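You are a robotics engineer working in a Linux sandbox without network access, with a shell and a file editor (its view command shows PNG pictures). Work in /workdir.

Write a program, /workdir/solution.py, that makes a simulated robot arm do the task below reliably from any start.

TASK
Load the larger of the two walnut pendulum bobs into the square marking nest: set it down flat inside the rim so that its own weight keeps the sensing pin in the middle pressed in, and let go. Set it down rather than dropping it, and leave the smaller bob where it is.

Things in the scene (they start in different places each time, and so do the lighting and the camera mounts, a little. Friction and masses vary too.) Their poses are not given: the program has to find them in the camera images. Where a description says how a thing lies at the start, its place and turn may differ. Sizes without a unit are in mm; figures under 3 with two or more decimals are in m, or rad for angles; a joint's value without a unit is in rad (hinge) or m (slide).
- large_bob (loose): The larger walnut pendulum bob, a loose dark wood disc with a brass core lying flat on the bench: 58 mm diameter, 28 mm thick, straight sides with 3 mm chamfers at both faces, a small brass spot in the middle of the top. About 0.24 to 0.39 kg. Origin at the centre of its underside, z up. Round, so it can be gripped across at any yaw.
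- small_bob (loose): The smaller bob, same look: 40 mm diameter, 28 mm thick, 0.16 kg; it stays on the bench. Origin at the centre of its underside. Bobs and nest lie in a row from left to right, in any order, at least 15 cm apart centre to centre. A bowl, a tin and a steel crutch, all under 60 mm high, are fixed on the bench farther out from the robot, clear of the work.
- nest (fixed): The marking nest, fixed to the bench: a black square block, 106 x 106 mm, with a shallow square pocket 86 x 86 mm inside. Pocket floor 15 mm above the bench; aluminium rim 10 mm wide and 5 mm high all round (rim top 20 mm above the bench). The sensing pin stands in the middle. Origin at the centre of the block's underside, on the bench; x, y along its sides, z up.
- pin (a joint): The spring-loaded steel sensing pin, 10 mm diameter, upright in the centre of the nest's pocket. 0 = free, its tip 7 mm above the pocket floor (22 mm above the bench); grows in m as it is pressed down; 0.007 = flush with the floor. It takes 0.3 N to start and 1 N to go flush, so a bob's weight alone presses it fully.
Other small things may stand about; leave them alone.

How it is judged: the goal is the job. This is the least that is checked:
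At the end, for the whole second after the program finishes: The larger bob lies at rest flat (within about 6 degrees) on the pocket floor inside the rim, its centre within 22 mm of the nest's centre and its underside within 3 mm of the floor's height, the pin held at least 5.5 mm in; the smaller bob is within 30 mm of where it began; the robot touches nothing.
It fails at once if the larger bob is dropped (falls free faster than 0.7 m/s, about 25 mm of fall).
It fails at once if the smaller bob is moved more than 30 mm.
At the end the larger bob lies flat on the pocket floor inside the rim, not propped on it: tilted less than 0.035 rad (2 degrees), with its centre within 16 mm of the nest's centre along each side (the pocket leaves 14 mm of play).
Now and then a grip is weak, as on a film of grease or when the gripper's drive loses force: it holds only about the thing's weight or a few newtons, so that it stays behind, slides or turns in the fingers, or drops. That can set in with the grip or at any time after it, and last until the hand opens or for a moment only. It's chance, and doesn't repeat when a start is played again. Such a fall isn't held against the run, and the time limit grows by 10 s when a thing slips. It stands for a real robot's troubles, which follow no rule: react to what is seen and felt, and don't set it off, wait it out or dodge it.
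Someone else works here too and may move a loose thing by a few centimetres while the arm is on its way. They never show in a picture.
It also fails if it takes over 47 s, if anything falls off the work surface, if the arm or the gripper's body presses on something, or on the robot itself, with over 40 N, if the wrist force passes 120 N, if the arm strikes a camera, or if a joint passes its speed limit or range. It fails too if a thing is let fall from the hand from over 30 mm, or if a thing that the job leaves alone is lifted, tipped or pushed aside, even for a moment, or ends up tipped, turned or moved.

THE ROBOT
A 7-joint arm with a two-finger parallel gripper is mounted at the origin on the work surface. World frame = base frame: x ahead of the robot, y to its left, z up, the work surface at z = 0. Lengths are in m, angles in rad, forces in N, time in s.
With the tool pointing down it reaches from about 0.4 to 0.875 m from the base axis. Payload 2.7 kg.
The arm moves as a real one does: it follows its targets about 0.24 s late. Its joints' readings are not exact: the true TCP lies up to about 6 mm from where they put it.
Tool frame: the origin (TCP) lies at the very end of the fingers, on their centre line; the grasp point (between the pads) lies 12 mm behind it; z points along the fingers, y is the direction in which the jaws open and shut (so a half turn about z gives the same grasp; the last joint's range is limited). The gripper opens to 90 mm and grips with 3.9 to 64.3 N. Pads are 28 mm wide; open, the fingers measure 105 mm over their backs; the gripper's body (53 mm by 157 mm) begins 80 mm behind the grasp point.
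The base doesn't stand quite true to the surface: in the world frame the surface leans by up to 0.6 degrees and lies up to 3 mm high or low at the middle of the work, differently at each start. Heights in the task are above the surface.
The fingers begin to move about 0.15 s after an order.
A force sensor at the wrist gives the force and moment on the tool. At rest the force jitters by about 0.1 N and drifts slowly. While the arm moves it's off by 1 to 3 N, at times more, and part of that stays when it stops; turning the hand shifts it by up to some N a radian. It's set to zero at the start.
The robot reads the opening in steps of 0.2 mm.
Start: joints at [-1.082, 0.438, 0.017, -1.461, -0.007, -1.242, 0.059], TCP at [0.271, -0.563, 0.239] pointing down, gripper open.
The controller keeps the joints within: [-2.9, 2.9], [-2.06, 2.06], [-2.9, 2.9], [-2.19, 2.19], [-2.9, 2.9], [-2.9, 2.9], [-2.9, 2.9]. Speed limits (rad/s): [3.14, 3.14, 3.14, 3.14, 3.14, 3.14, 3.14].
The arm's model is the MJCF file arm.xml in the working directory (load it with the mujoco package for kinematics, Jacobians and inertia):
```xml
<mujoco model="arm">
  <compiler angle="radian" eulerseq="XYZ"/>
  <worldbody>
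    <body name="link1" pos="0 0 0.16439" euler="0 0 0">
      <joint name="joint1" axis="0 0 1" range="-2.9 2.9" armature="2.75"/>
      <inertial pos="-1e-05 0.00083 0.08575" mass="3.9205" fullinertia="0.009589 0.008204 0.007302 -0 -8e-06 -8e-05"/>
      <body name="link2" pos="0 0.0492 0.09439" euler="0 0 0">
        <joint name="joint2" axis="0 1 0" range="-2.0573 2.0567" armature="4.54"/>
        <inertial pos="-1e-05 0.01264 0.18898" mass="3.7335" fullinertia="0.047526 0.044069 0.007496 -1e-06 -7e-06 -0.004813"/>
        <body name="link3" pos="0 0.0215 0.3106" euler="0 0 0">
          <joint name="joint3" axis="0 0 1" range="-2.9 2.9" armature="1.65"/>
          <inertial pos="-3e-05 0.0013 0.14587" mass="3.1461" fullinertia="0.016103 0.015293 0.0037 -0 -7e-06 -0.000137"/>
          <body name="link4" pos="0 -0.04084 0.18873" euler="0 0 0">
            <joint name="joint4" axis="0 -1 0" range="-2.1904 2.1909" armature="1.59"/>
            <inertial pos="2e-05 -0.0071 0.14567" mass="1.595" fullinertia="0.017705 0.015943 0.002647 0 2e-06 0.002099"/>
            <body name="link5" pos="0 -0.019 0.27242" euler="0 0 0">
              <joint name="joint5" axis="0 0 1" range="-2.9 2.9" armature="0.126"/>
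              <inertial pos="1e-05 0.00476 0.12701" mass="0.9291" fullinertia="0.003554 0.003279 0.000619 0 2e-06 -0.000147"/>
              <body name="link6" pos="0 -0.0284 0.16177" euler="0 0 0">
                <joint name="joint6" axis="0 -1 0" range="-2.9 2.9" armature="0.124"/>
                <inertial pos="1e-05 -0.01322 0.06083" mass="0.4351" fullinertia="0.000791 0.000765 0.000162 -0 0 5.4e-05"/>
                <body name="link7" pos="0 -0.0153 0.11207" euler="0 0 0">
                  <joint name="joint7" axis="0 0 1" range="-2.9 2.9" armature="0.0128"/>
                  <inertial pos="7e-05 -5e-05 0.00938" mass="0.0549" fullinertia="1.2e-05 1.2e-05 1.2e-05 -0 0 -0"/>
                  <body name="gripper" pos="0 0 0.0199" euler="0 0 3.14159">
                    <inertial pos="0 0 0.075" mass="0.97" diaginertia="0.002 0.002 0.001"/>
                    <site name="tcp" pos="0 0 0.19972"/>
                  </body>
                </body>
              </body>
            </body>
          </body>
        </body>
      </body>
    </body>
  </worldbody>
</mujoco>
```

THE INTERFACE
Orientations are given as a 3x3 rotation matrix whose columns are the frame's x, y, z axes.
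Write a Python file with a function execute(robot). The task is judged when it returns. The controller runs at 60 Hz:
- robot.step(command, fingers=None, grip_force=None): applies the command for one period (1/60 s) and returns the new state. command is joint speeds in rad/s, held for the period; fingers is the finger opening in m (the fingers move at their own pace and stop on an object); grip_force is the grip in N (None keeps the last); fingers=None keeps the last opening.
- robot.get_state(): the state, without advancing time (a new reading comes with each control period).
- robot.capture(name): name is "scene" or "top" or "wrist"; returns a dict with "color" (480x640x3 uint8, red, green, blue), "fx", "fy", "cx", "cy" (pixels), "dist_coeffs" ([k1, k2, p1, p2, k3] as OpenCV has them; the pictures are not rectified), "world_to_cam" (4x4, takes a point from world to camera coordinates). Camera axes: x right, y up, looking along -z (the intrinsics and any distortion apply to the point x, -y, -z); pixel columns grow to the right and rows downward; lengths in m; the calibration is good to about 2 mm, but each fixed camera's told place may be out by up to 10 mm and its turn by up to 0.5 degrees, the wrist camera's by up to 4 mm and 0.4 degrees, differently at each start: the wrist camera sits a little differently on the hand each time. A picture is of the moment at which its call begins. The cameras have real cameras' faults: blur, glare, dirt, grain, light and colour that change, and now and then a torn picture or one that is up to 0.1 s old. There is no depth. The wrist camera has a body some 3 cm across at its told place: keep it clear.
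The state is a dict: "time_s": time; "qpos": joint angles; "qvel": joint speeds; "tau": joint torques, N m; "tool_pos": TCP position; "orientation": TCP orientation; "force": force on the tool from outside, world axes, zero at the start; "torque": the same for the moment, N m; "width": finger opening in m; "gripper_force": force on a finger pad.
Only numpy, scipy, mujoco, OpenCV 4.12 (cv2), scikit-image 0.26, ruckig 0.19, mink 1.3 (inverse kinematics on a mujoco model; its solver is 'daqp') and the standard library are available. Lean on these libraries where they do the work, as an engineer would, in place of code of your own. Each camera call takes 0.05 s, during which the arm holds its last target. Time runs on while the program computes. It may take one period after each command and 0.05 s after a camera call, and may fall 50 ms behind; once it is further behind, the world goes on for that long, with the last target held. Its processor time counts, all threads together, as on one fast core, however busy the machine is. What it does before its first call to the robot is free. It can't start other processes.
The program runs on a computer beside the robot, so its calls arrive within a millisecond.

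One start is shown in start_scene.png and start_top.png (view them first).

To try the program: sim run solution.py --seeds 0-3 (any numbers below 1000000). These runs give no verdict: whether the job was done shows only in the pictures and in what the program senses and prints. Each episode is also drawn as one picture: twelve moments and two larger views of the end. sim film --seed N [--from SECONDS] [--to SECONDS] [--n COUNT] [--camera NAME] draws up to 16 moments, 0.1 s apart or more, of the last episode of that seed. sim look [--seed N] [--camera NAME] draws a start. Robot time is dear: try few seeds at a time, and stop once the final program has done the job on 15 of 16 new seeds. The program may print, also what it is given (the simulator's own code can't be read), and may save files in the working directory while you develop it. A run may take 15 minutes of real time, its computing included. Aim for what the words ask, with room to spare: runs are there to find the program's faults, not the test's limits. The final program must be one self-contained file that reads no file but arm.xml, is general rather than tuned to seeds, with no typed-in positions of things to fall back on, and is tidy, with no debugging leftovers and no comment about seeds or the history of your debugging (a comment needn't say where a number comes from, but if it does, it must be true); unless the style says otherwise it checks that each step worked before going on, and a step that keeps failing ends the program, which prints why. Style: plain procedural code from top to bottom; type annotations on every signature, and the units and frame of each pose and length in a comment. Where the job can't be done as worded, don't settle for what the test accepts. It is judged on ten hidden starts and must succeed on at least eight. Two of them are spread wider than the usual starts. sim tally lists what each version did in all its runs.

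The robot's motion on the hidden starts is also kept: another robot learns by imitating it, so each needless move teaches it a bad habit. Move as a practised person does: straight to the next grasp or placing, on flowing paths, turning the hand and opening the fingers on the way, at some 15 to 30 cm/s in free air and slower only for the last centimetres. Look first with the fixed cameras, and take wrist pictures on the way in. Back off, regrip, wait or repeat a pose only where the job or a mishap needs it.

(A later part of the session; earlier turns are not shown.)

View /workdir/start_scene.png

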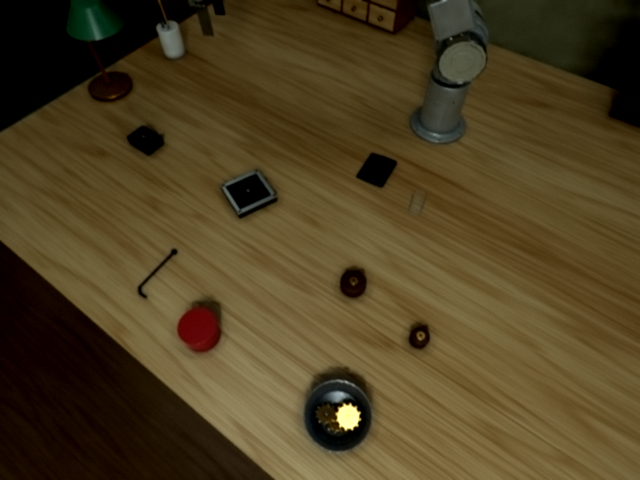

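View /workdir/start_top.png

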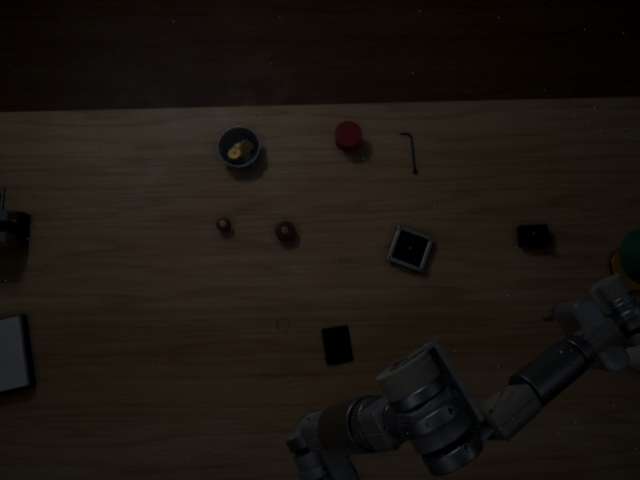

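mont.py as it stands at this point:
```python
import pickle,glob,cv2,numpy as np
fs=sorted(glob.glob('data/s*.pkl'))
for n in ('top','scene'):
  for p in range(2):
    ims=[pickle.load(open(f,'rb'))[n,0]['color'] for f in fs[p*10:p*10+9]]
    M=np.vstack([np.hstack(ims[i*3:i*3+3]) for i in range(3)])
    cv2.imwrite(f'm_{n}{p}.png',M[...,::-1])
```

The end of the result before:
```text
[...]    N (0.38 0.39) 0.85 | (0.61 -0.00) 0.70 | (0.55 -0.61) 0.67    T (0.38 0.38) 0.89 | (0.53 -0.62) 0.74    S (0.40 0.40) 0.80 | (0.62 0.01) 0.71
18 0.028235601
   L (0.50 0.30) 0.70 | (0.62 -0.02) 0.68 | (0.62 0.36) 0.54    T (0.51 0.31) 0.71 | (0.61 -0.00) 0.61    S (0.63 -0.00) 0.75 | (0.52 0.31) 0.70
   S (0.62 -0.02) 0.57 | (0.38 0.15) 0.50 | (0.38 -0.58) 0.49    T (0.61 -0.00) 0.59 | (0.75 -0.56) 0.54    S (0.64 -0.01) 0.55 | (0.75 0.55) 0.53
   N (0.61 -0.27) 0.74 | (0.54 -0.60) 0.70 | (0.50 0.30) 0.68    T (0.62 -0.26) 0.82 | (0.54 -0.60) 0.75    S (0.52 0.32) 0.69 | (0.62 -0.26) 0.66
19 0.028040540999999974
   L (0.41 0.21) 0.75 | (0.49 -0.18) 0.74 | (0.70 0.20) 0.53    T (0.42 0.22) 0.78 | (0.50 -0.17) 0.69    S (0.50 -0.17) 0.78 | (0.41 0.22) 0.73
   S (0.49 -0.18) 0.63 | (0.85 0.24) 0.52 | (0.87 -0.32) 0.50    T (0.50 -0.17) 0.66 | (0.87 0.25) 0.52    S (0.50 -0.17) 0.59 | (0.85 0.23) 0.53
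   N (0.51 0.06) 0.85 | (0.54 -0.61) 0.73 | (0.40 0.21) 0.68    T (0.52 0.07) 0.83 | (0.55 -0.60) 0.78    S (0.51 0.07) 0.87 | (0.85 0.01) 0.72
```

```bash
cd /workdir; cat > vis.py <<'E'
import cv2
import numpy as np
from scipy.ndimage import maximum_filter
from scipy.optimize import least_squares

LARGE_R, SMALL_R, BOB_H, CHAMFER, SPOT_R = 0.029, 0.020, 0.028, 0.003, 0.009
NEST_HALF, POCKET_HALF, FLOOR_Z, RIM_Z, PIN_R = 0.053, 0.043, 0.015, 0.020, 0.005
CELL = 0.003

def prepare(pic):
    pic=dict(pic)
    green = cv2.medianBlur(np.ascontiguousarray(pic["color"][..., 1]), 3)
    pic["grey"] = cv2.GaussianBlur(green.astype(np.float32), (0, 0), 0.7)
    pic["eye"] = np.linalg.inv(pic["world_to_cam"])[:3, 3]
    return pic

def project(c,P):
    T=c['world_to_cam'];p=P@T[:3,:3].T+T[:3,3]
    x=p[...,0]/-p[...,2];y=p[...,1]/p[...,2]
    k1,k2,p1,p2,k3=c['dist_coeffs'];r=x*x+y*y;f=1+r*(k1+r*(k2+r*k3))
    return np.stack([c['fx']*(x*f+2*p1*x*y+p2*(r+2*x*x))+c['cx'],c['fy']*(y*f+p1*(r+2*y*y)+2*p2*x*y)+c['cy']],-1)

def sample(pic,P):
    return cv2.remap(pic['grey'],project(pic,P).astype(np.float32),None,cv2.INTER_LINEAR,borderValue=np.nan)

def onto(pic,P,z):
    eye=pic['eye']
    return (eye+(P-eye)*((eye[2]-z)/(eye[2]-P[...,2:])))[...,:2]

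def bob_outline(pic,pose,R):
    a=np.arange(48)*np.pi/24
    n=np.stack([np.cos(a),np.sin(a)],-1)
    rings=[(R-CHAMFER,BOB_H),(R,BOB_H-CHAMFER),(R,CHAMFER),(R-CHAMFER,0)]
    z0=pose[2]+BOB_H-CHAMFER
    pts=np.array([onto(pic,np.c_[pose[:2]+r*n,np.full(48,pose[2]+z)],z0) for r,z in rings])
    return pts[(pts*n).sum(-1).argmax(0),np.arange(48)],n,z0

def nest_outline(pic,pose):
    a=pose[3]+np.repeat(np.arange(4),12)*np.pi/2
    n=np.stack([np.cos(a),np.sin(a)],-1)
    t=np.tile(np.linspace(-.036,.036,12),4)[:,None]*n[:,::-1]*[-1,1]
    z0=pose[2]+RIM_Z
    pts=np.array([onto(pic,np.c_[pose[:2]+POCKET_HALF*n+t,np.full(48,pose[2]+z)],z0) for z in (RIM_Z,FLOOR_Z)])
    return pts[(pts*n).sum(-1).argmin(0),np.arange(48)],n,z0

def fit(pic,pose,R,reach=.008):
    """R None: nest"""
    pose=pose.copy()
    step=.0005
    s=np.arange(-40,41)*step
    pts,n,z0=bob_outline(pic,pose,R) if R else nest_outline(pic,pose)
    xy=pts[:,None]+s[:,None]*n[:,None]
    v=sample(pic,np.dstack([xy,np.full(xy.shape[:2],z0)]))
    px=np.linalg.norm(pic['eye']-pose[:3])/pic['fx']
    k=max(2,int(round(1.3*px/step)))
    span=np.nanpercentile(v,90)-np.nanpercentile(v,10)+1
    v=np.log(v-np.nanmin(v)+.25*span)
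    g=np.zeros_like(v); g[:,k:-k]=v[:,2*k:]-v[:,:-2*k]
    seen=np.isfinite(g[:,25:56]).all(1)
    g=np.nan_to_num(g)
    arm=pts-pose[:2]
    J=np.c_[n,arm[:,0]*n[:,1]-arm[:,1]*n[:,0]]
    d=np.arange(-reach,reach+1e-6,.001)
    G=np.stack(np.meshgrid(d,d,[0] if R else np.arange(-4,5)*.03),-1).reshape(-1,3)
    idx=np.clip(np.rint(G@J.T/step).astype(int)+40,0,80)
    votes=np.tanh(g/.3)[np.arange(48),idx][:,seen].mean(1)
    b=votes.argmax()
    pose[[0,1,3]]+=G[b]
    return pose,votes[b]

def template(R,yaw=0.):
    n=int(((R+.012) if R else .066)/CELL);u=np.arange(-n,n+1)*CELL;X,Y=np.meshgrid(u,u,indexing='ij');r=np.hypot(X,Y)
    s=lambda d:np.clip(d/CELL+.5,0,1)
    if R: return (s(r-R)+s(SPOT_R-r)*.9).astype(np.float32)
    d=np.maximum(abs(X*np.cos(yaw)+Y*np.sin(yaw)),abs(-X*np.sin(yaw)+Y*np.cos(yaw)))
    return (s(d-.043)-.4*s(d-.053)+.7*s(.005-r)).astype(np.float32)

def search(pic,R,lo,hi,count):
    xs,ys=np.arange(lo[0],hi[0],CELL),np.arange(lo[1],hi[1],CELL)
    X,Y=np.meshgrid(xs,ys,indexing='ij')
    im=sample(pic,np.dstack([X,Y,X*0+.02]))
    im=np.where(np.isnan(im),np.nanmedian(im),im)
    yaws=[0] if R else np.arange(8)*np.pi/16
    M=np.array([cv2.matchTemplate(im,template(R,a),cv2.TM_CCOEFF_NORMED) for a in yaws])
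    S=M.max(0);n=(len(xs)-len(S))//2
    I,Jj=np.nonzero(S==maximum_filter(S,15))
    o=[]
    for k in np.argsort(-S[I,Jj])[:count]:
        i,j=I[k],Jj[k]
        p,q=fit(pic,np.array([xs[i+n],ys[j+n],0,yaws[M[:,i,j].argmax()]]),R)
        o.append((p,q,S[i,j]))
    return o
if __name__=='__main__':
    import pickle,glob,time
    for k,f in enumerate(sorted(glob.glob('data/s*.pkl'))):
        d=pickle.load(open(f,'rb'));print(k)
        for nm,R in (('L',LARGE_R),('S',SMALL_R),('N',None)):
            r='  '+nm
            for n in('top','scene'):
                o=search(prepare(d[n,0]),R,(.25,-.7),(.95,.7),5);o.sort(key=lambda c:-c[1]*c[2])
                r+='   '+n+' '+' | '.join('(%.3f %.3f) %.2f %.2f'%(p[0],p[1],q,s) for p,q,s in o[:2])
            print(r)
E
python vis.py
```

```text
0
  L   top (0.568 -0.046) 0.98 0.80 | (0.563 -0.294) 0.61 0.71   scene (0.552 -0.049) 0.97 0.74 | (0.551 -0.282) 0.64 0.81
  S   top (0.571 -0.287) 0.98 0.68 | (0.324 0.105) 0.90 0.64   scene (0.557 -0.290) 0.98 0.60 | (0.685 -0.666) 0.55 0.51
  N   top (0.563 0.249) 0.99 0.84 | (0.544 -0.620) 0.86 0.75   scene (0.541 0.247) 1.00 0.93 | (0.848 -0.064) 0.75 0.68
1
  L   top (0.542 0.129) 0.99 0.83 | (0.555 -0.198) 0.73 0.70   scene (0.560 0.114) 0.98 0.74 | (0.340 -0.595) 0.79 0.66
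  S   top (0.556 -0.211) 0.97 0.65 | (0.649 0.244) 0.72 0.55   scene (0.572 -0.216) 0.73 0.61 | (0.304 0.097) 0.69 0.62
  N   top (0.525 -0.049) 1.00 0.83 | (0.790 -0.112) 0.73 0.70   scene (0.540 -0.063) 0.99 0.70 | (0.335 -0.596) 0.65 0.66
2
  L   top (0.546 0.105) 0.98 0.77 | (0.440 -0.264) 0.65 0.70   scene (0.552 0.115) 0.98 0.78 | (0.452 -0.236) 0.63 0.81
  S   top (0.450 -0.258) 0.98 0.69 | (0.315 0.093) 0.90 0.66   scene (0.458 -0.245) 0.97 0.65 | (0.321 0.100) 0.66 0.51
  N   top (0.581 -0.085) 1.00 0.84 | (0.534 -0.630) 0.79 0.77   scene (0.584 -0.075) 0.99 0.81 | (0.814 -0.030) 0.75 0.69
3
  L   top (0.495 0.118) 0.96 0.81 | (0.495 0.264) 0.61 0.70   scene (0.485 0.125) 0.98 0.77 | (0.486 0.286) 0.62 0.77
  S   top (0.502 0.271) 0.98 0.71 | (0.327 0.104) 0.87 0.56   scene (0.491 0.276) 0.99 0.69 | (0.865 0.208) 0.66 0.52
  N   top (0.598 -0.234) 1.00 0.78 | (0.550 -0.618) 0.91 0.77   scene (0.587 -0.222) 0.99 0.78 | (0.553 -0.589) 0.75 0.69
4
  L   top (0.567 -0.288) 0.97 0.70 | (0.431 -0.024) 0.66 0.70   scene (0.577 -0.291) 0.98 0.67 | (0.446 -0.018) 0.57 0.80
  S   top (0.445 -0.025) 0.98 0.69 | (0.314 0.102) 0.83 0.55   scene (0.449 -0.030) 0.99 0.58 | (0.309 0.092) 0.75 0.60
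  N   top (0.542 0.255) 1.00 0.84 | (0.529 -0.609) 0.89 0.77   scene (0.541 0.252) 1.00 0.82 | (0.829 -0.055) 0.73 0.63
5
  L   top (0.581 0.093) 0.95 0.69 | (0.562 0.297) 0.65 0.69   scene (0.583 0.092) 0.96 0.71 | (0.557 0.289) 0.69 0.79
  S   top (0.569 0.290) 0.94 0.61 | (0.308 0.103) 0.78 0.65   scene (0.567 0.293) 0.98 0.66 | (0.661 0.508) 0.54 0.52
  N   top (0.547 -0.145) 1.00 0.81 | (0.520 -0.618) 0.85 0.76   scene (0.546 -0.151) 0.99 0.84 | (0.539 -0.619) 0.68 0.64
6
  L   top (0.501 -0.292) 0.98 0.80 | (0.551 -0.641) 0.72 0.56   scene (0.510 -0.286) 0.99 0.70 | (0.596 0.047) 0.66 0.74
  S   top (0.597 0.040) 0.96 0.69 | (0.597 0.321) 0.70 0.54   scene (0.605 0.045) 0.98 0.69 | (0.620 -0.435) 0.63 0.51
  N   top (0.556 0.219) 1.00 0.87 | (0.537 -0.627) 0.77 0.71   scene (0.561 0.223) 1.00 0.88 | (0.887 -0.053) 0.69 0.70
7
  L   top (0.507 -0.025) 0.97 0.78 | (0.526 -0.240) 0.57 0.72   scene (0.498 -0.019) 0.99 0.74 | (0.524 -0.214) 0.70 0.82
  S   top (0.533 -0.230) 0.95 0.68 | (0.315 0.098) 0.87 0.54   scene (0.524 -0.223) 0.99 0.60 | (0.597 0.661) 0.50 0.58
  N   top (0.515 0.291) 1.00 0.84 | (0.545 -0.621) 0.83 0.73   scene (0.504 0.298) 1.00 0.86 | (0.821 -0.098) 0.77 0.67
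8
  L   top (0.578 0.116) 0.98 0.80 | (0.572 -0.264) 0.63 0.69   scene (0.567 0.119) 0.99 0.76 | (0.570 -0.240) 0.57 0.81
  S   top (0.583 -0.260) 0.95 0.68 | (0.701 0.331) 0.63 0.56   scene (0.572 -0.254) 0.98 0.64 | (0.620 -0.392) 0.75 0.51
  N   top (0.507 0.315) 1.00 0.84 | (0.550 -0.614) 0.88 0.78   scene (0.490 0.317) 0.97 0.80 | (0.542 -0.597) 0.70 0.68
9
  L   top (0.411 0.155) 0.98 0.82 | (0.611 -0.039) 0.69 0.68   scene (0.423 0.158) 0.98 0.75 | (0.622 -0.018) 0.60 0.79
  S   top (0.619 -0.032) 0.98 0.69 | (0.763 -0.080) 0.75 0.53   scene (0.629 -0.028) 0.98 0.70 | (0.717 -0.462) 0.53 0.49
  N   top (0.417 -0.239) 1.00 0.86 | (0.541 -0.627) 0.79 0.73   scene (0.426 -0.236) 0.99 0.86 | (0.809 -0.077) 0.71 0.68
10
  L   top (0.588 0.208) 0.97 0.78 | (0.542 -0.635) 0.70 0.59   scene (0.600 0.205) 0.98 0.76 | (0.494 0.027) 0.64 0.81
  S   top (0.483 0.019) 0.98 0.75 | (0.304 0.100) 0.84 0.61   scene (0.495 0.015) 0.98 0.64 | (0.719 -0.515) 0.59 0.52
  N   top (0.565 -0.267) 1.00 0.84 | (0.521 -0.618) 0.86 0.74   scene (0.574 -0.273) 1.00 0.81 | (0.539 -0.614) 0.76 0.67
11
  L   top (0.481 -0.118) 0.94 0.73 | (0.451 -0.121) 0.77 0.63   scene (0.487 -0.112) 0.98 0.70 | (0.577 -0.284) 0.59 0.82
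  S   top (0.578 -0.298) 0.97 0.71 | (0.629 0.372) 0.75 0.52   scene (0.584 -0.291) 0.99 0.64 | (0.639 -0.330) 0.74 0.51
  N   top (0.470 0.270) 1.00 0.84 | (0.527 -0.616) 0.82 0.75   scene (0.469 0.276) 1.00 0.86 | (0.868 -0.081) 0.74 0.70
12
  L   top (0.554 0.049) 0.97 0.69 | (0.483 -0.204) 0.62 0.64   scene (0.560 0.043) 0.88 0.67 | (0.547 -0.593) 0.84 0.61
  S   top (0.472 -0.191) 0.91 0.63 | (0.318 0.078) 0.61 0.54   scene (0.498 -0.210) 0.78 0.57 | (0.341 -0.322) 0.51 0.51
  N   top (0.519 0.356) 1.00 0.89 | (0.538 -0.605) 0.76 0.72   scene (0.523 0.348) 1.00 0.87 | (0.548 -0.590) 0.71 0.65
13
  L   top (0.494 0.105) 0.98 0.78 | (0.584 -0.244) 0.73 0.66   scene (0.483 0.100) 0.97 0.72 | (0.582 -0.235) 0.60 0.82
  S   top (0.574 -0.234) 0.88 0.61 | (0.467 0.119) 0.80 0.49   scene (0.581 -0.246) 0.96 0.61 | (0.293 0.125) 0.62 0.55
  N   top (0.630 0.198) 1.00 0.84 | (0.548 -0.612) 0.96 0.80   scene (0.615 0.192) 1.00 0.85 | (0.545 -0.607) 0.72 0.67
14
  L   top (0.631 0.329) 0.96 0.73 | (0.602 -0.282) 0.69 0.59   scene (0.636 0.327) 0.98 0.75 | (0.617 -0.268) 0.53 0.75
  S   top (0.590 -0.274) 0.92 0.66 | (0.794 -0.054) 0.71 0.47   scene (0.614 -0.276) 0.94 0.63 | (0.519 -0.046) 0.67 0.51
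  N   top (0.623 0.115) 1.00 0.79 | (0.536 -0.609) 0.93 0.76   scene (0.624 0.113) 1.00 0.82 | (0.550 -0.596) 0.71 0.66
15
  L   top (0.472 0.346) 0.99 0.81 | (0.571 -0.062) 0.67 0.71   scene (0.477 0.341) 0.99 0.73 | (0.575 -0.058) 0.63 0.81
  S   top (0.581 -0.062) 0.96 0.61 | (0.654 0.229) 0.72 0.53   scene (0.585 -0.061) 0.98 0.60 | (0.699 -0.393) 0.58 0.49
  N   top (0.510 -0.247) 1.00 0.83 | (0.537 -0.608) 0.82 0.74   scene (0.513 -0.245) 1.00 0.70 | (0.794 -0.066) 0.69 0.64
16
  L   top (0.527 0.329) 0.95 0.71 | (0.444 0.022) 0.68 0.65   scene (0.546 0.321) 0.96 0.76 | (0.467 0.031) 0.60 0.77
  S   top (0.452 0.031) 0.93 0.62 | (0.426 0.022) 0.91 0.64   scene (0.470 0.022) 0.98 0.67 | (0.323 0.071) 0.57 0.55
  N   top (0.520 -0.235) 1.00 0.85 | (0.522 -0.607) 0.85 0.75   scene (0.540 -0.245) 1.00 0.86 | (0.562 -0.610) 0.73 0.69
17
  L   top (0.608 -0.014) 0.98 0.70 | (0.550 -0.247) 0.69 0.64   scene (0.621 0.006) 0.97 0.71 | (0.560 -0.225) 0.60 0.79
  S   top (0.537 -0.241) 0.90 0.64 | (0.887 -0.566) 0.79 0.59   scene (0.564 -0.225) 0.75 0.59 | (0.371 0.382) 0.67 0.54
  N   top (0.379 0.385) 1.00 0.89 | (0.532 -0.630) 0.86 0.74   scene (0.391 0.401) 0.97 0.81 | (0.841 -0.035) 0.64 0.65
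18
  L   top (0.511 0.310) 0.97 0.72 | (0.315 -0.664) 0.73 0.60   scene (0.516 0.309) 0.97 0.70 | (0.623 -0.007) 0.63 0.75
  S   top (0.604 0.003) 0.89 0.59 | (0.370 -0.585) 0.68 0.51   scene (0.635 -0.008) 0.95 0.55 | (0.914 0.187) 0.70 0.48
  N   top (0.616 -0.263) 1.00 0.82 | (0.536 -0.606) 0.83 0.76   scene (0.617 -0.262) 0.99 0.66 | (0.545 -0.580) 0.72 0.64
19
  L   top (0.421 0.222) 0.97 0.78 | (0.820 0.020) 0.79 0.57   scene (0.409 0.215) 0.99 0.73 | (0.495 -0.166) 0.67 0.78
  S   top (0.505 -0.169) 0.94 0.66 | (0.312 -0.674) 0.87 0.51   scene (0.494 -0.176) 0.93 0.61 | (0.847 0.240) 0.59 0.54
  N   top (0.523 0.076) 1.00 0.85 | (0.543 -0.605) 0.91 0.78   scene (0.508 0.068) 1.00 0.89 | (0.850 0.003) 0.73 0.72
```

```bash
cd /workdir; cat > proto.py <<'E'
import sys; sys.path.insert(0,'/workdir')
import numpy as np, mujoco, mink, ruckig, cv2, pickle, time, os
cv2.setNumThreads(1)
from vis import *
DT=1/60
def execute(robot):
    model=mujoco.MjModel.from_xml_path('arm.xml')
    cfg=mink.Configuration(model)
    task=mink.FrameTask('tcp','site',1.,.5); post=mink.PostureTask(model,[0,0,.05,0,.02,0,0])
    lim=[mink.ConfigurationLimit(model)]
    st=robot.get_state(); cfg.update(st['qpos']); post.set_target(st['qpos'])
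    R=st['orientation']; base=np.r_[st['tool_pos'],np.arctan2(R[1,0],R[0,0])]
    A=dict(st=st,strokes=[],goal=base.copy(),q=st['qpos'].copy()); log=[]; pics=[]
    def stroke(delta,v,a=.6,delay=0):
        L=max(np.linalg.norm(delta[:3]),abs(delta[3])*.2,1e-6)
        i=ruckig.InputParameter(1);i.target_position=[1];i.max_velocity=[v/L];i.max_acceleration=[a/L];i.max_jerk=[3/L]
        tr=ruckig.Trajectory(1);ruckig.Ruckig(1).calculate(i,tr)
        A['strokes'].append((A['st']['time_s']+delay,tr,np.array(delta)));A['goal']=A['goal']+delta
        return tr.duration+delay
    def tick(**k):
        t=A['st']['time_s']+DT
        p=base+sum(d*tr.at_time(min(max(t-t0,0),tr.duration))[0][0] for t0,tr,d in A['strokes'])
        c,s=np.cos(p[3]),np.sin(p[3])
        task.set_target(mink.SE3.from_rotation_and_translation(mink.SO3.from_matrix(np.array([[c,s,0],[s,-c,0],[0,0,-1.]])),p[:3]))
        cfg.integrate_inplace(mink.solve_ik(cfg,[task,post],DT,'daqp',1e-6,limits=lim),DT)
        v=np.clip((cfg.q-A['q'])/DT,-2.5,2.5);A['q']+=v*DT
        A['st']=robot.step(v,**k);log.append((A['st'],p,A['q'].copy()))
    def cap():
        s=robot.get_state();pic=robot.capture('wrist');pics.append((s,pic));A['st']=robot.get_state();return pic
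    def run(T,every=0,**k):
        t0=A['st']['time_s'];n=0
        while A['st']['time_s']<t0+T:
            tick(**k);n+=1
            if every and n%every==0: cap()
    P=[prepare(robot.capture(n)) for n in('top','scene')]
    def best(R):
        return np.mean([max(search(p,R,(.25,-.55),(.95,.55),5),key=lambda c:c[1]*c[2])[0] for p in P],0)
    bob,nest=best(LARGE_R),best(None); A['st']=robot.get_state()
    print(bob,nest,A['st']['time_s'])
    yaw=np.arctan2(bob[1]+nest[1],bob[0]+nest[0])
    T=stroke(np.r_[bob[:2],.13,yaw]-A['goal'],.27)
    run(T-1.2);run(1.8,12)
    p,q,s=max(search(prepare(cap()),LARGE_R,bob[:2]-.1,bob[:2]+.1,3),key=lambda c:c[1]*c[2]);print(p,q,s);bob=p
    run(stroke(np.r_[bob[:2],.012,yaw]-A['goal'],.12)+.4,12)
    run(1.,fingers=0.03,grip_force=35)
    stroke(np.array([0,0,.07,0]),.15)
    run(stroke(np.r_[nest[:2]-bob[:2],0,0],.25,delay=.4)+.5,15)
    p,q,s=max(search(prepare(cap()),None,nest[:2]-.11,nest[:2]+.11,3),key=lambda c:c[1]*c[2]);print(p,q,s)
    run(stroke(np.r_[nest[:2],.042,yaw]-A['goal'],.1),12)
    stroke(np.array([0,0,-.03,0]),.012)
    run(.3);f0=A['st']['force'][2]
    for i in range(150):
        tick()
        if A['st']['force'][2]-f0>4:break
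    z=A['st']['tool_pos'][2];print('contact',z,A['st']['time_s'])
    base=log[-1][1].copy();A['strokes']=[];A['goal']=base.copy()
    run(.5);run(.6,fingers=.085)
    run(stroke(np.array([0,0,.1,0]),.15)+.3,12)
    f='data/p%d_%d.pkl'%(time.time()*1000,os.getpid());pickle.dump((log,pics,bob,nest),open(f,'wb'));print(f)
E
sim run proto.py --seeds 0-2
```

```text
seed 0: ran (15.22 s)
  peaks (forces smoothed over 0.04 s; joint_speed as a share of its limit): {'wrist_N': 15.74, 'joint_speed': 0.17}
  printed:
    [ 0.56   -0.0475  0.      0.    ] [0.552     0.248     0.        0.9817477] 0.1
    [ 0.561  -0.0425  0.      0.    ] 0.76238894 0.8071179
    [0.548     0.251     0.        0.9817477] 0.49190798 0.45817593
    contact 0.02923670494165702 11.4
    data/p1799214493096_3948.pkl
seed 1: ran (15.37 s)
  peaks (forces smoothed over 0.04 s; joint_speed as a share of its limit): {'wrist_N': 19.36, 'joint_speed': 0.18}
  printed:
    [0.551  0.1215 0.     0.    ] [ 0.5325     -0.056       0.          0.55904862] 0.1
    [0.55   0.1195 0.     0.    ] 0.69212633 0.81301767
    [ 0.5305     -0.058       0.          0.52904862] 0.5746843 0.43284944
    contact 0.02810601184535079 11.55
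    data/p1799214492856_3949.pkl
seed 2: ran (15.87 s)
  peaks (forces smoothed over 0.04 s; joint_speed as a share of its limit): {'wrist_N': 13.3, 'joint_speed': 0.2}; upsets: ['large_bob was moved 19 mm at 2.9 s']
  printed:
    [0.49   0.1215 0.     0.    ] [ 0.5925     -0.228       0.          1.07992247] 0.1
    [0.494  0.1095 0.     0.    ] 0.6526806 0.74279857
    [ 0.5855     -0.232       0.          1.08809725] 0.6978512 0.48797944
    contact 0.02973612611848879 12.05
    data/p1799214494415_3951.pkl
seed 0 drawn, picture: /workdir/pics/film_23_0.png
seed 1 drawn, picture: /workdir/pics/film_23_1.png
seed 2 drawn, picture: /workdir/pics/film_23_2.png
3 run
```

```bash
cd /workdir; python -c "import matplotlib" ; cat > pl.py <<'E'
import numpy as np,cv2
def plot(rows,fn,W=1800,H=210):
    out=[]
    cols=[(200,0,0),(0,150,0),(0,0,220),(0,0,0),(200,0,200),(0,160,160)]
    for name,t,ys in rows:
        im=np.full((H,W,3),255,np.uint8);ys=np.array(ys).reshape(len(t),-1);lo,hi=ys.min(),ys.max()+1e-9
        X=lambda v:((v-t[0])/(t[-1]-t[0])*(W-1)).astype(int)
        for s in np.arange(np.ceil(t[0]),t[-1]): x=int(X(np.array(s)));cv2.line(im,(x,0),(x,H),(220,220,220));cv2.putText(im,'%d'%s,(x,H-3),0,.4,(0,0,0))
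        y0=int((hi)/(hi-lo)*(H-10)+5);cv2.line(im,(0,y0),(W,y0),(200,200,200))
        for k in range(ys.shape[1]):
            cv2.polylines(im,[np.c_[X(t),((hi-ys[:,k])/(hi-lo)*(H-10)+5).astype(int)]],False,cols[k%6],1,cv2.LINE_AA)
        cv2.putText(im,'%s [%.4f %.4f]'%(name,lo,hi),(5,14),0,.5,(0,0,0));cv2.line(im,(0,H-1),(W,H-1),(0,0,0));out.append(im)
    cv2.imwrite(fn,np.vstack(out))
E
cat > a.py <<'E'
import pickle,glob,numpy as np,cv2
from pl import plot
log,pics,bob,nest=pickle.load(open('data/p1799214492856_3949.pkl','rb'))
g=lambda k:np.array([l[0][k] for l in log]);t=g('time_s');P=np.array([l[1] for l in log]);x=g('tool_pos')
plot([('pos',t,np.c_[x,P[:,:3]]),('err',t,np.clip(x-P[:,:3],-.005,.005)),('v',t,np.gradient(x,t,axis=0)),('F',t,np.clip(g('force'),-8,20)),('M',t,g('torque')),('w',t,g('width')),('gf',t,g('gripper_force'))],'m.png')
for i in np.nonzero((t>11.1)&(t<12.7))[0][::2]:print('%.3f %.4f %.4f'%(t[i],x[i,2],P[i,2]),g('force')[i].round(2),g('width')[i])
ims=[cv2.resize(p['color'],(480,360)) for s,p in pics][2::2][:16]
ims+=[ims[0]*0]*(16-len(ims))
cv2.imwrite('m2.png',np.vstack([np.hstack(ims[i*4:i*4+4]) for i in range(4)])[...,::-1]);print(len(pics))
E
python a.py
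```

View /workdir/m.png

View /workdir/m2.png

View /workdir/pics/film_23_2.png

```text
11.117 0.0333 0.0298 [ 0.41  0.65 -3.02] 0.057104999999999996
11.150 0.0328 0.0294 [ 0.48  0.42 -3.21] 0.057104999999999996
11.183 0.0324 0.0290 [ 0.25  0.6  -2.59] 0.057104999999999996
11.217 0.0321 0.0286 [ 0.21  0.49 -2.6 ] 0.057104999999999996
11.250 0.0316 0.0282 [ 0.31  0.32 -2.69] 0.057104999999999996
11.283 0.0312 0.0278 [ 0.24  0.68 -2.69] 0.057104999999999996
11.317 0.0309 0.0274 [ 0.29  0.91 -2.55] 0.057104999999999996
11.350 0.0305 0.0270 [ 0.49  0.96 -2.67] 0.057104999999999996
11.383 0.0301 0.0266 [ 0.52  0.58 -2.31] 0.057104999999999996
11.417 0.0297 0.0262 [ 0.57  0.48 -2.71] 0.057104999999999996
11.450 0.0293 0.0258 [ 0.39  0.01 -2.51] 0.057104999999999996
11.483 0.0289 0.0254 [ 0.42  0.21 -2.47] 0.057104999999999996
11.517 0.0285 0.0250 [ 0.54 -0.02 -2.38] 0.057104999999999996
11.550 0.0281 0.0246 [-1.23  0.95  6.53] 0.057104999999999996
11.583 0.0281 0.0246 [-1.65  1.33 10.48] 0.057104999999999996
11.617 0.0280 0.0246 [-1.7   1.3  10.38] 0.057104999999999996
11.650 0.0280 0.0246 [-3.04  1.5  13.18] 0.057104999999999996
11.683 0.0280 0.0246 [-3.4   1.53 14.57] 0.057104999999999996
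11.717 0.0280 0.0246 [-3.57  1.64 15.88] 0.057104999999999996
11.750 0.0280 0.0246 [-3.74  1.87 16.75] 0.057104999999999996
11.783 0.0280 0.0246 [-4.96  1.96 17.92] 0.057104999999999996
11.817 0.0280 0.0246 [-4.95  1.94 17.84] 0.057104999999999996
11.850 0.0280 0.0246 [-4.93  1.92 17.89] 0.057104999999999996
11.883 0.0280 0.0246 [-4.94  1.99 17.8 ] 0.057104999999999996
11.917 0.0280 0.0246 [-5.02  1.99 17.83] 0.057104999999999996
11.950 0.0280 0.0246 [-4.98  1.92 17.86] 0.057104999999999996
11.983 0.0280 0.0246 [-4.87  1.92 17.79] 0.057104999999999996
12.017 0.0280 0.0246 [-4.97  1.93 17.93] 0.057104999999999996
12.050 0.0280 0.0246 [-5.66  1.88 18.59] 0.057104999999999996
12.083 0.0280 0.0246 [-4.99  1.35 17.37] 0.057104999999999996
12.117 0.0280 0.0246 [-4.87  1.18 17.54] 0.057104999999999996
12.150 0.0280 0.0246 [-5.05  1.12 17.65] 0.057104999999999996
12.183 0.0280 0.0246 [-5.01  1.07 17.64] 0.057104999999999996
12.217 0.0279 0.0246 [-1.46  0.52  6.07] 0.057575
12.250 0.0274 0.0246 [0.67 0.79 0.34] 0.05969
12.283 0.0268 0.0246 [ 0.36  0.55 -0.24] 0.062745
12.317 0.0263 0.0246 [0.4  0.19 0.04] 0.06627
12.350 0.0259 0.0246 [ 0.55  0.28 -0.07] 0.07003
12.383 0.0256 0.0246 [ 0.25  0.36 -0.21] 0.074025
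12.417 0.0254 0.0246 [0.05 0.33 0.42] 0.07778499999999999
12.450 0.0252 0.0246 [0.15 0.46 0.44] 0.08131
12.483 0.0251 0.0246 [0.   0.58 0.46] 0.08319
12.517 0.0251 0.0246 [0.04 0.64 0.67] 0.08413
12.550 0.0251 0.0246 [0.2  0.59 0.58] 0.0846
12.583 0.0251 0.0246 [0.18 0.7  0.47] 0.084835
12.617 0.0251 0.0246 [0.19 0.64 0.63] 0.084835
12.650 0.0250 0.0246 [0.13 0.72 0.66] 0.084835
12.683 0.0250 0.0246 [0.11 0.67 0.66] 0.08506999999999999
31
Traceback (most recent call last):
  File "<string>", line 1, in <module>
    import matplotlib
ModuleNotFoundError: No module named 'matplotlib'
```

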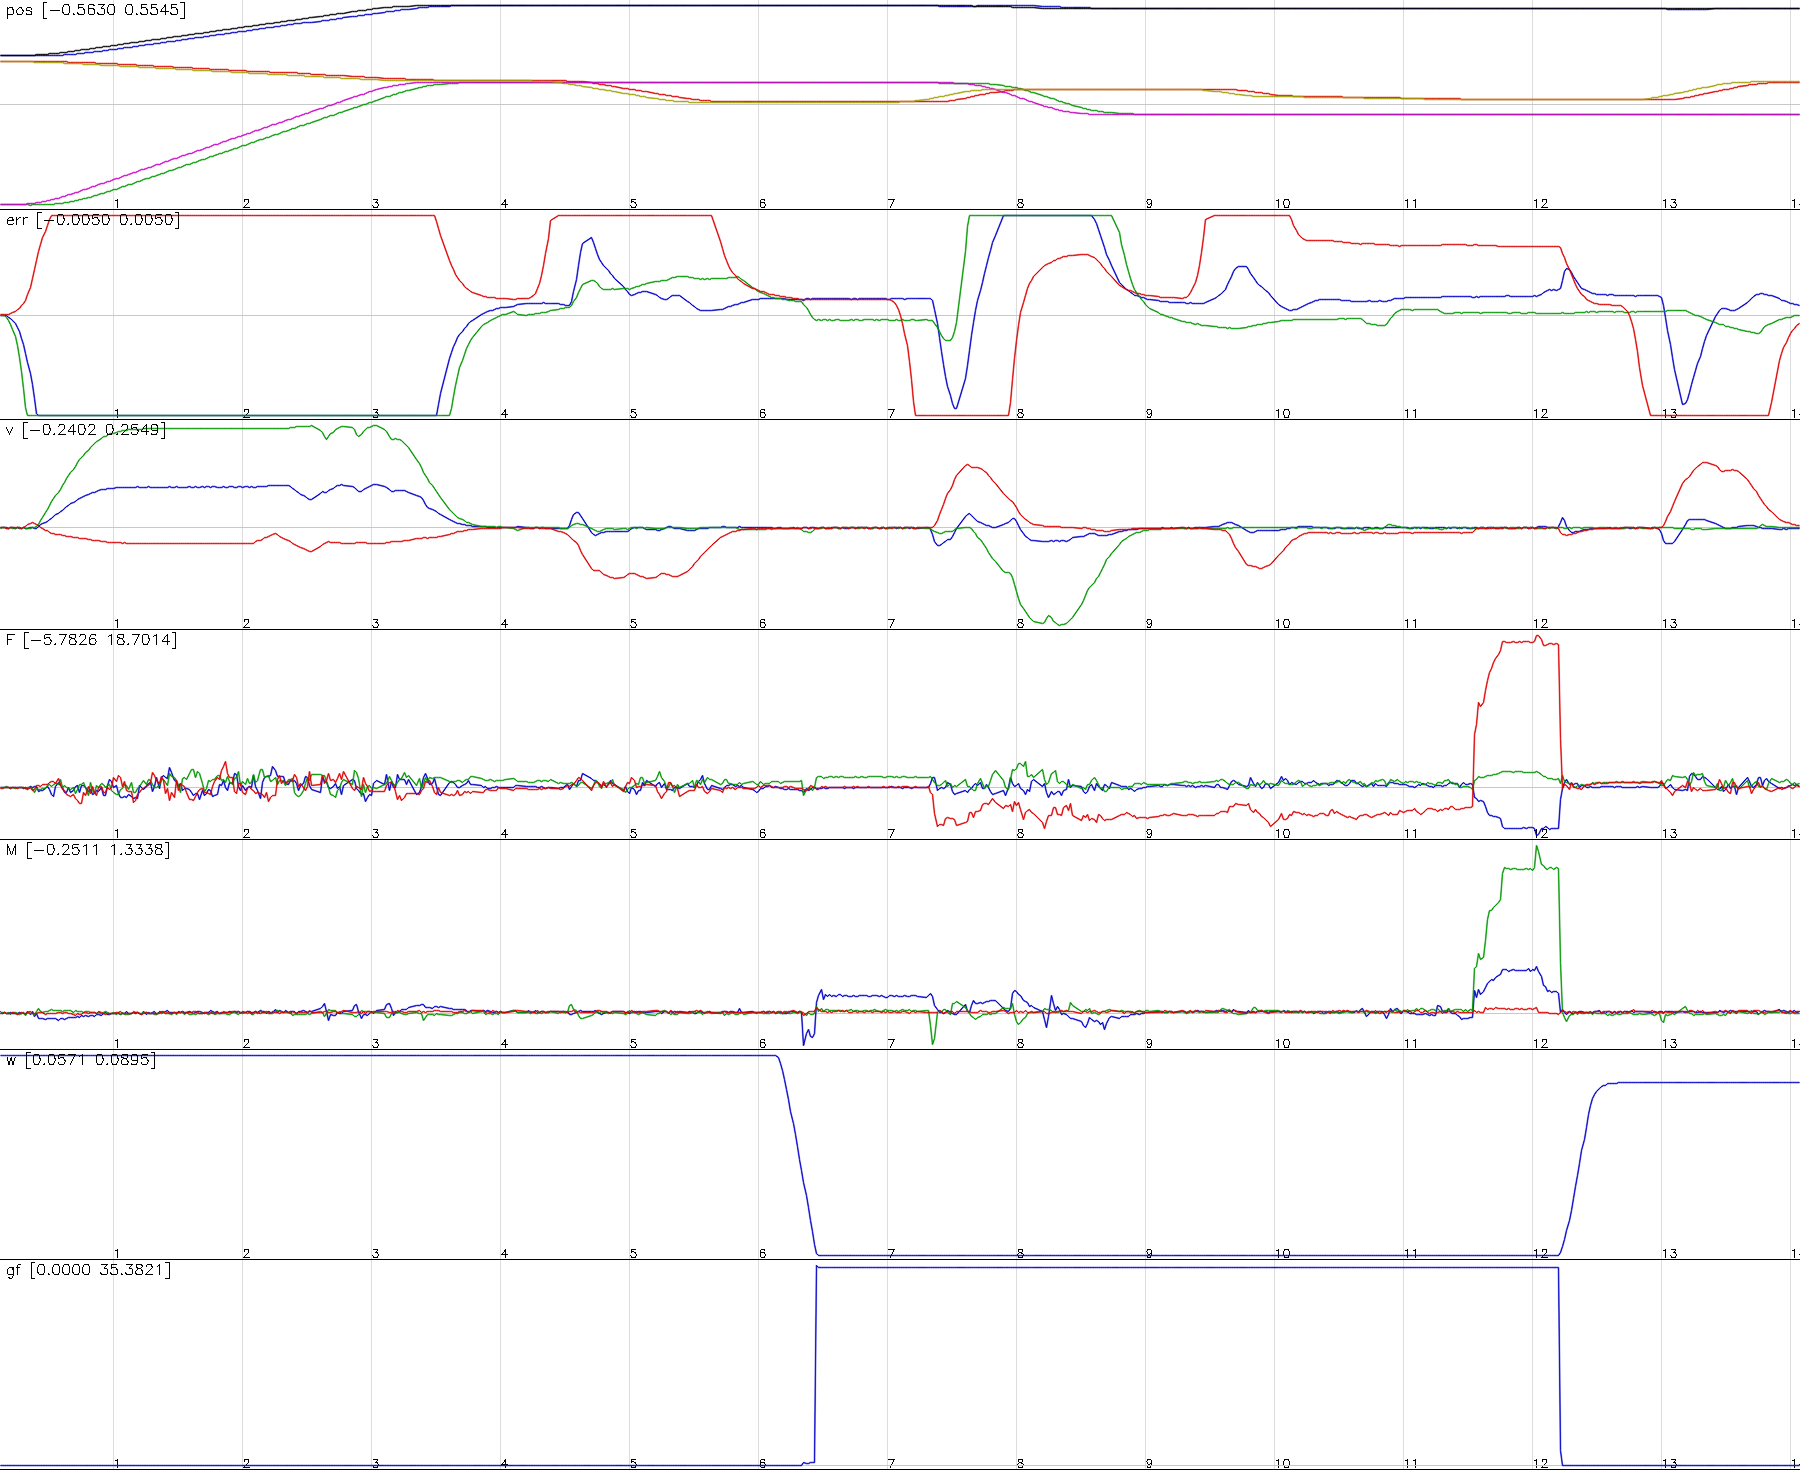

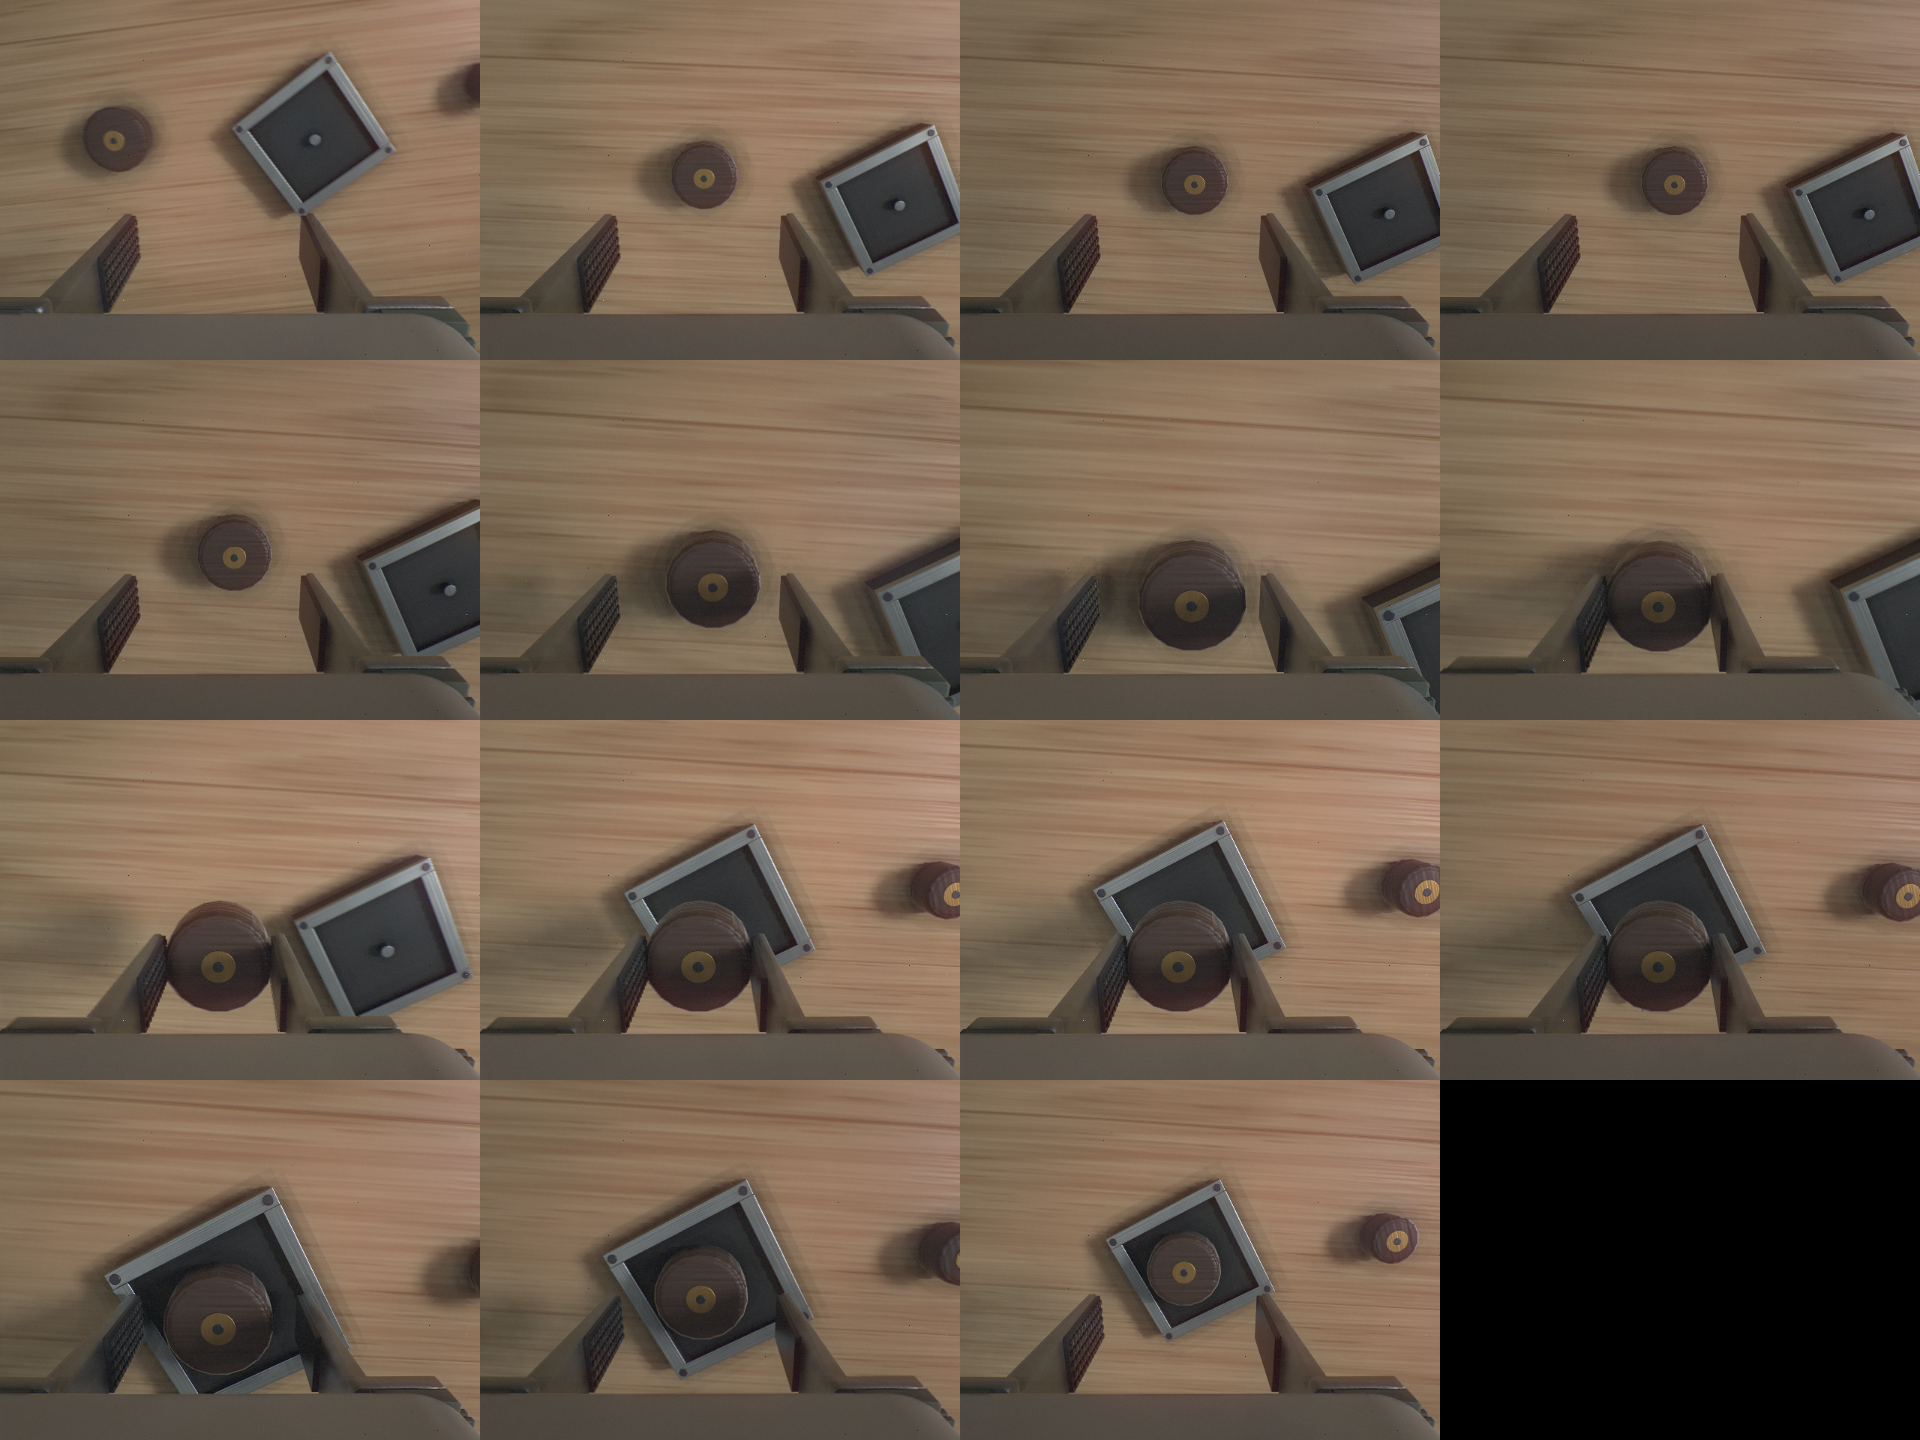

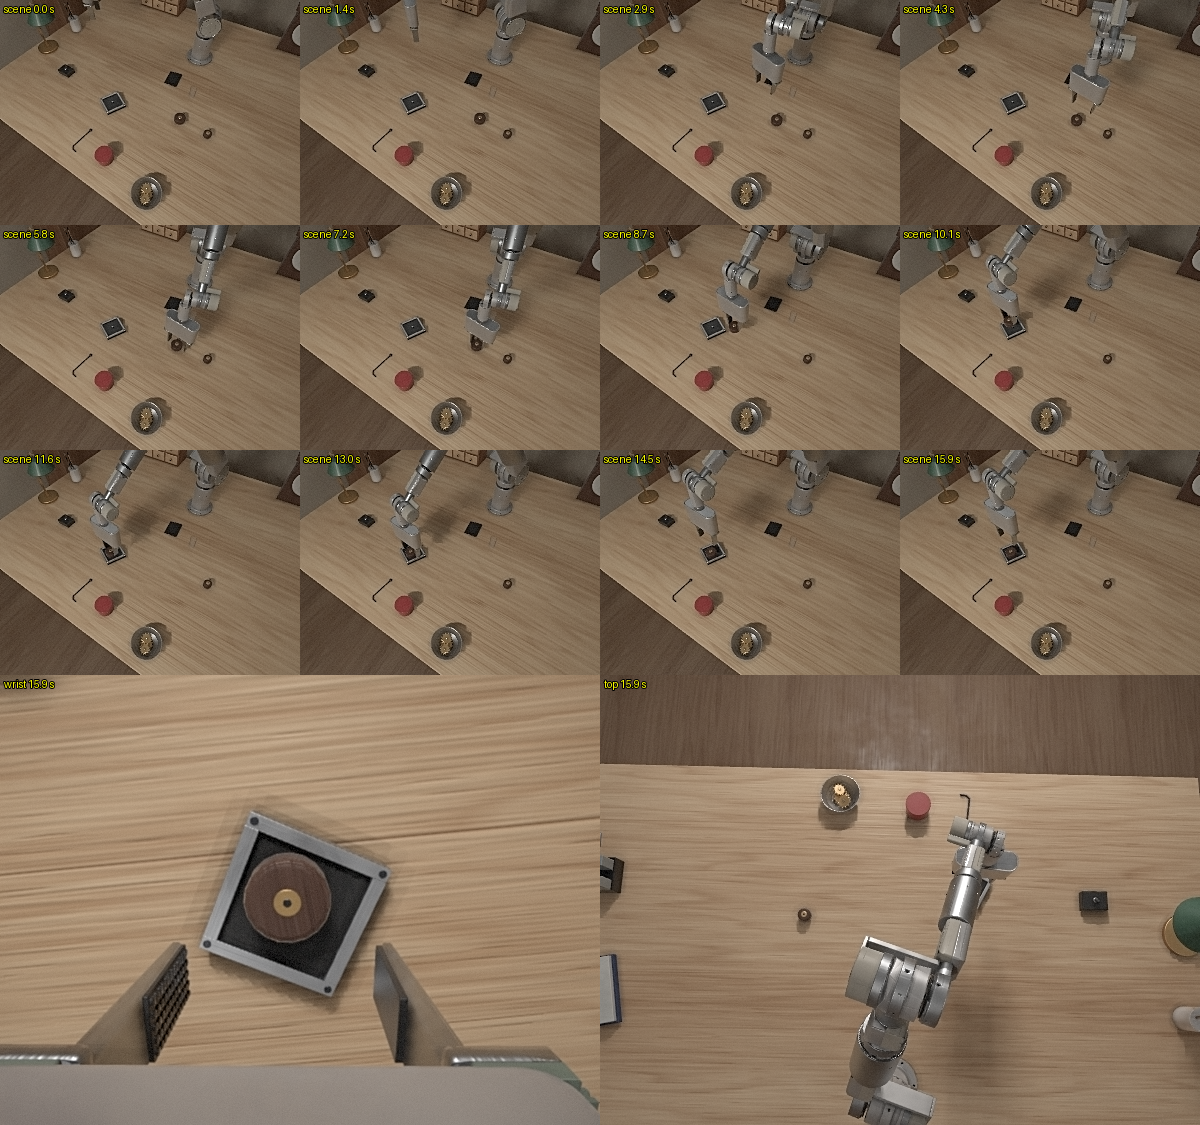

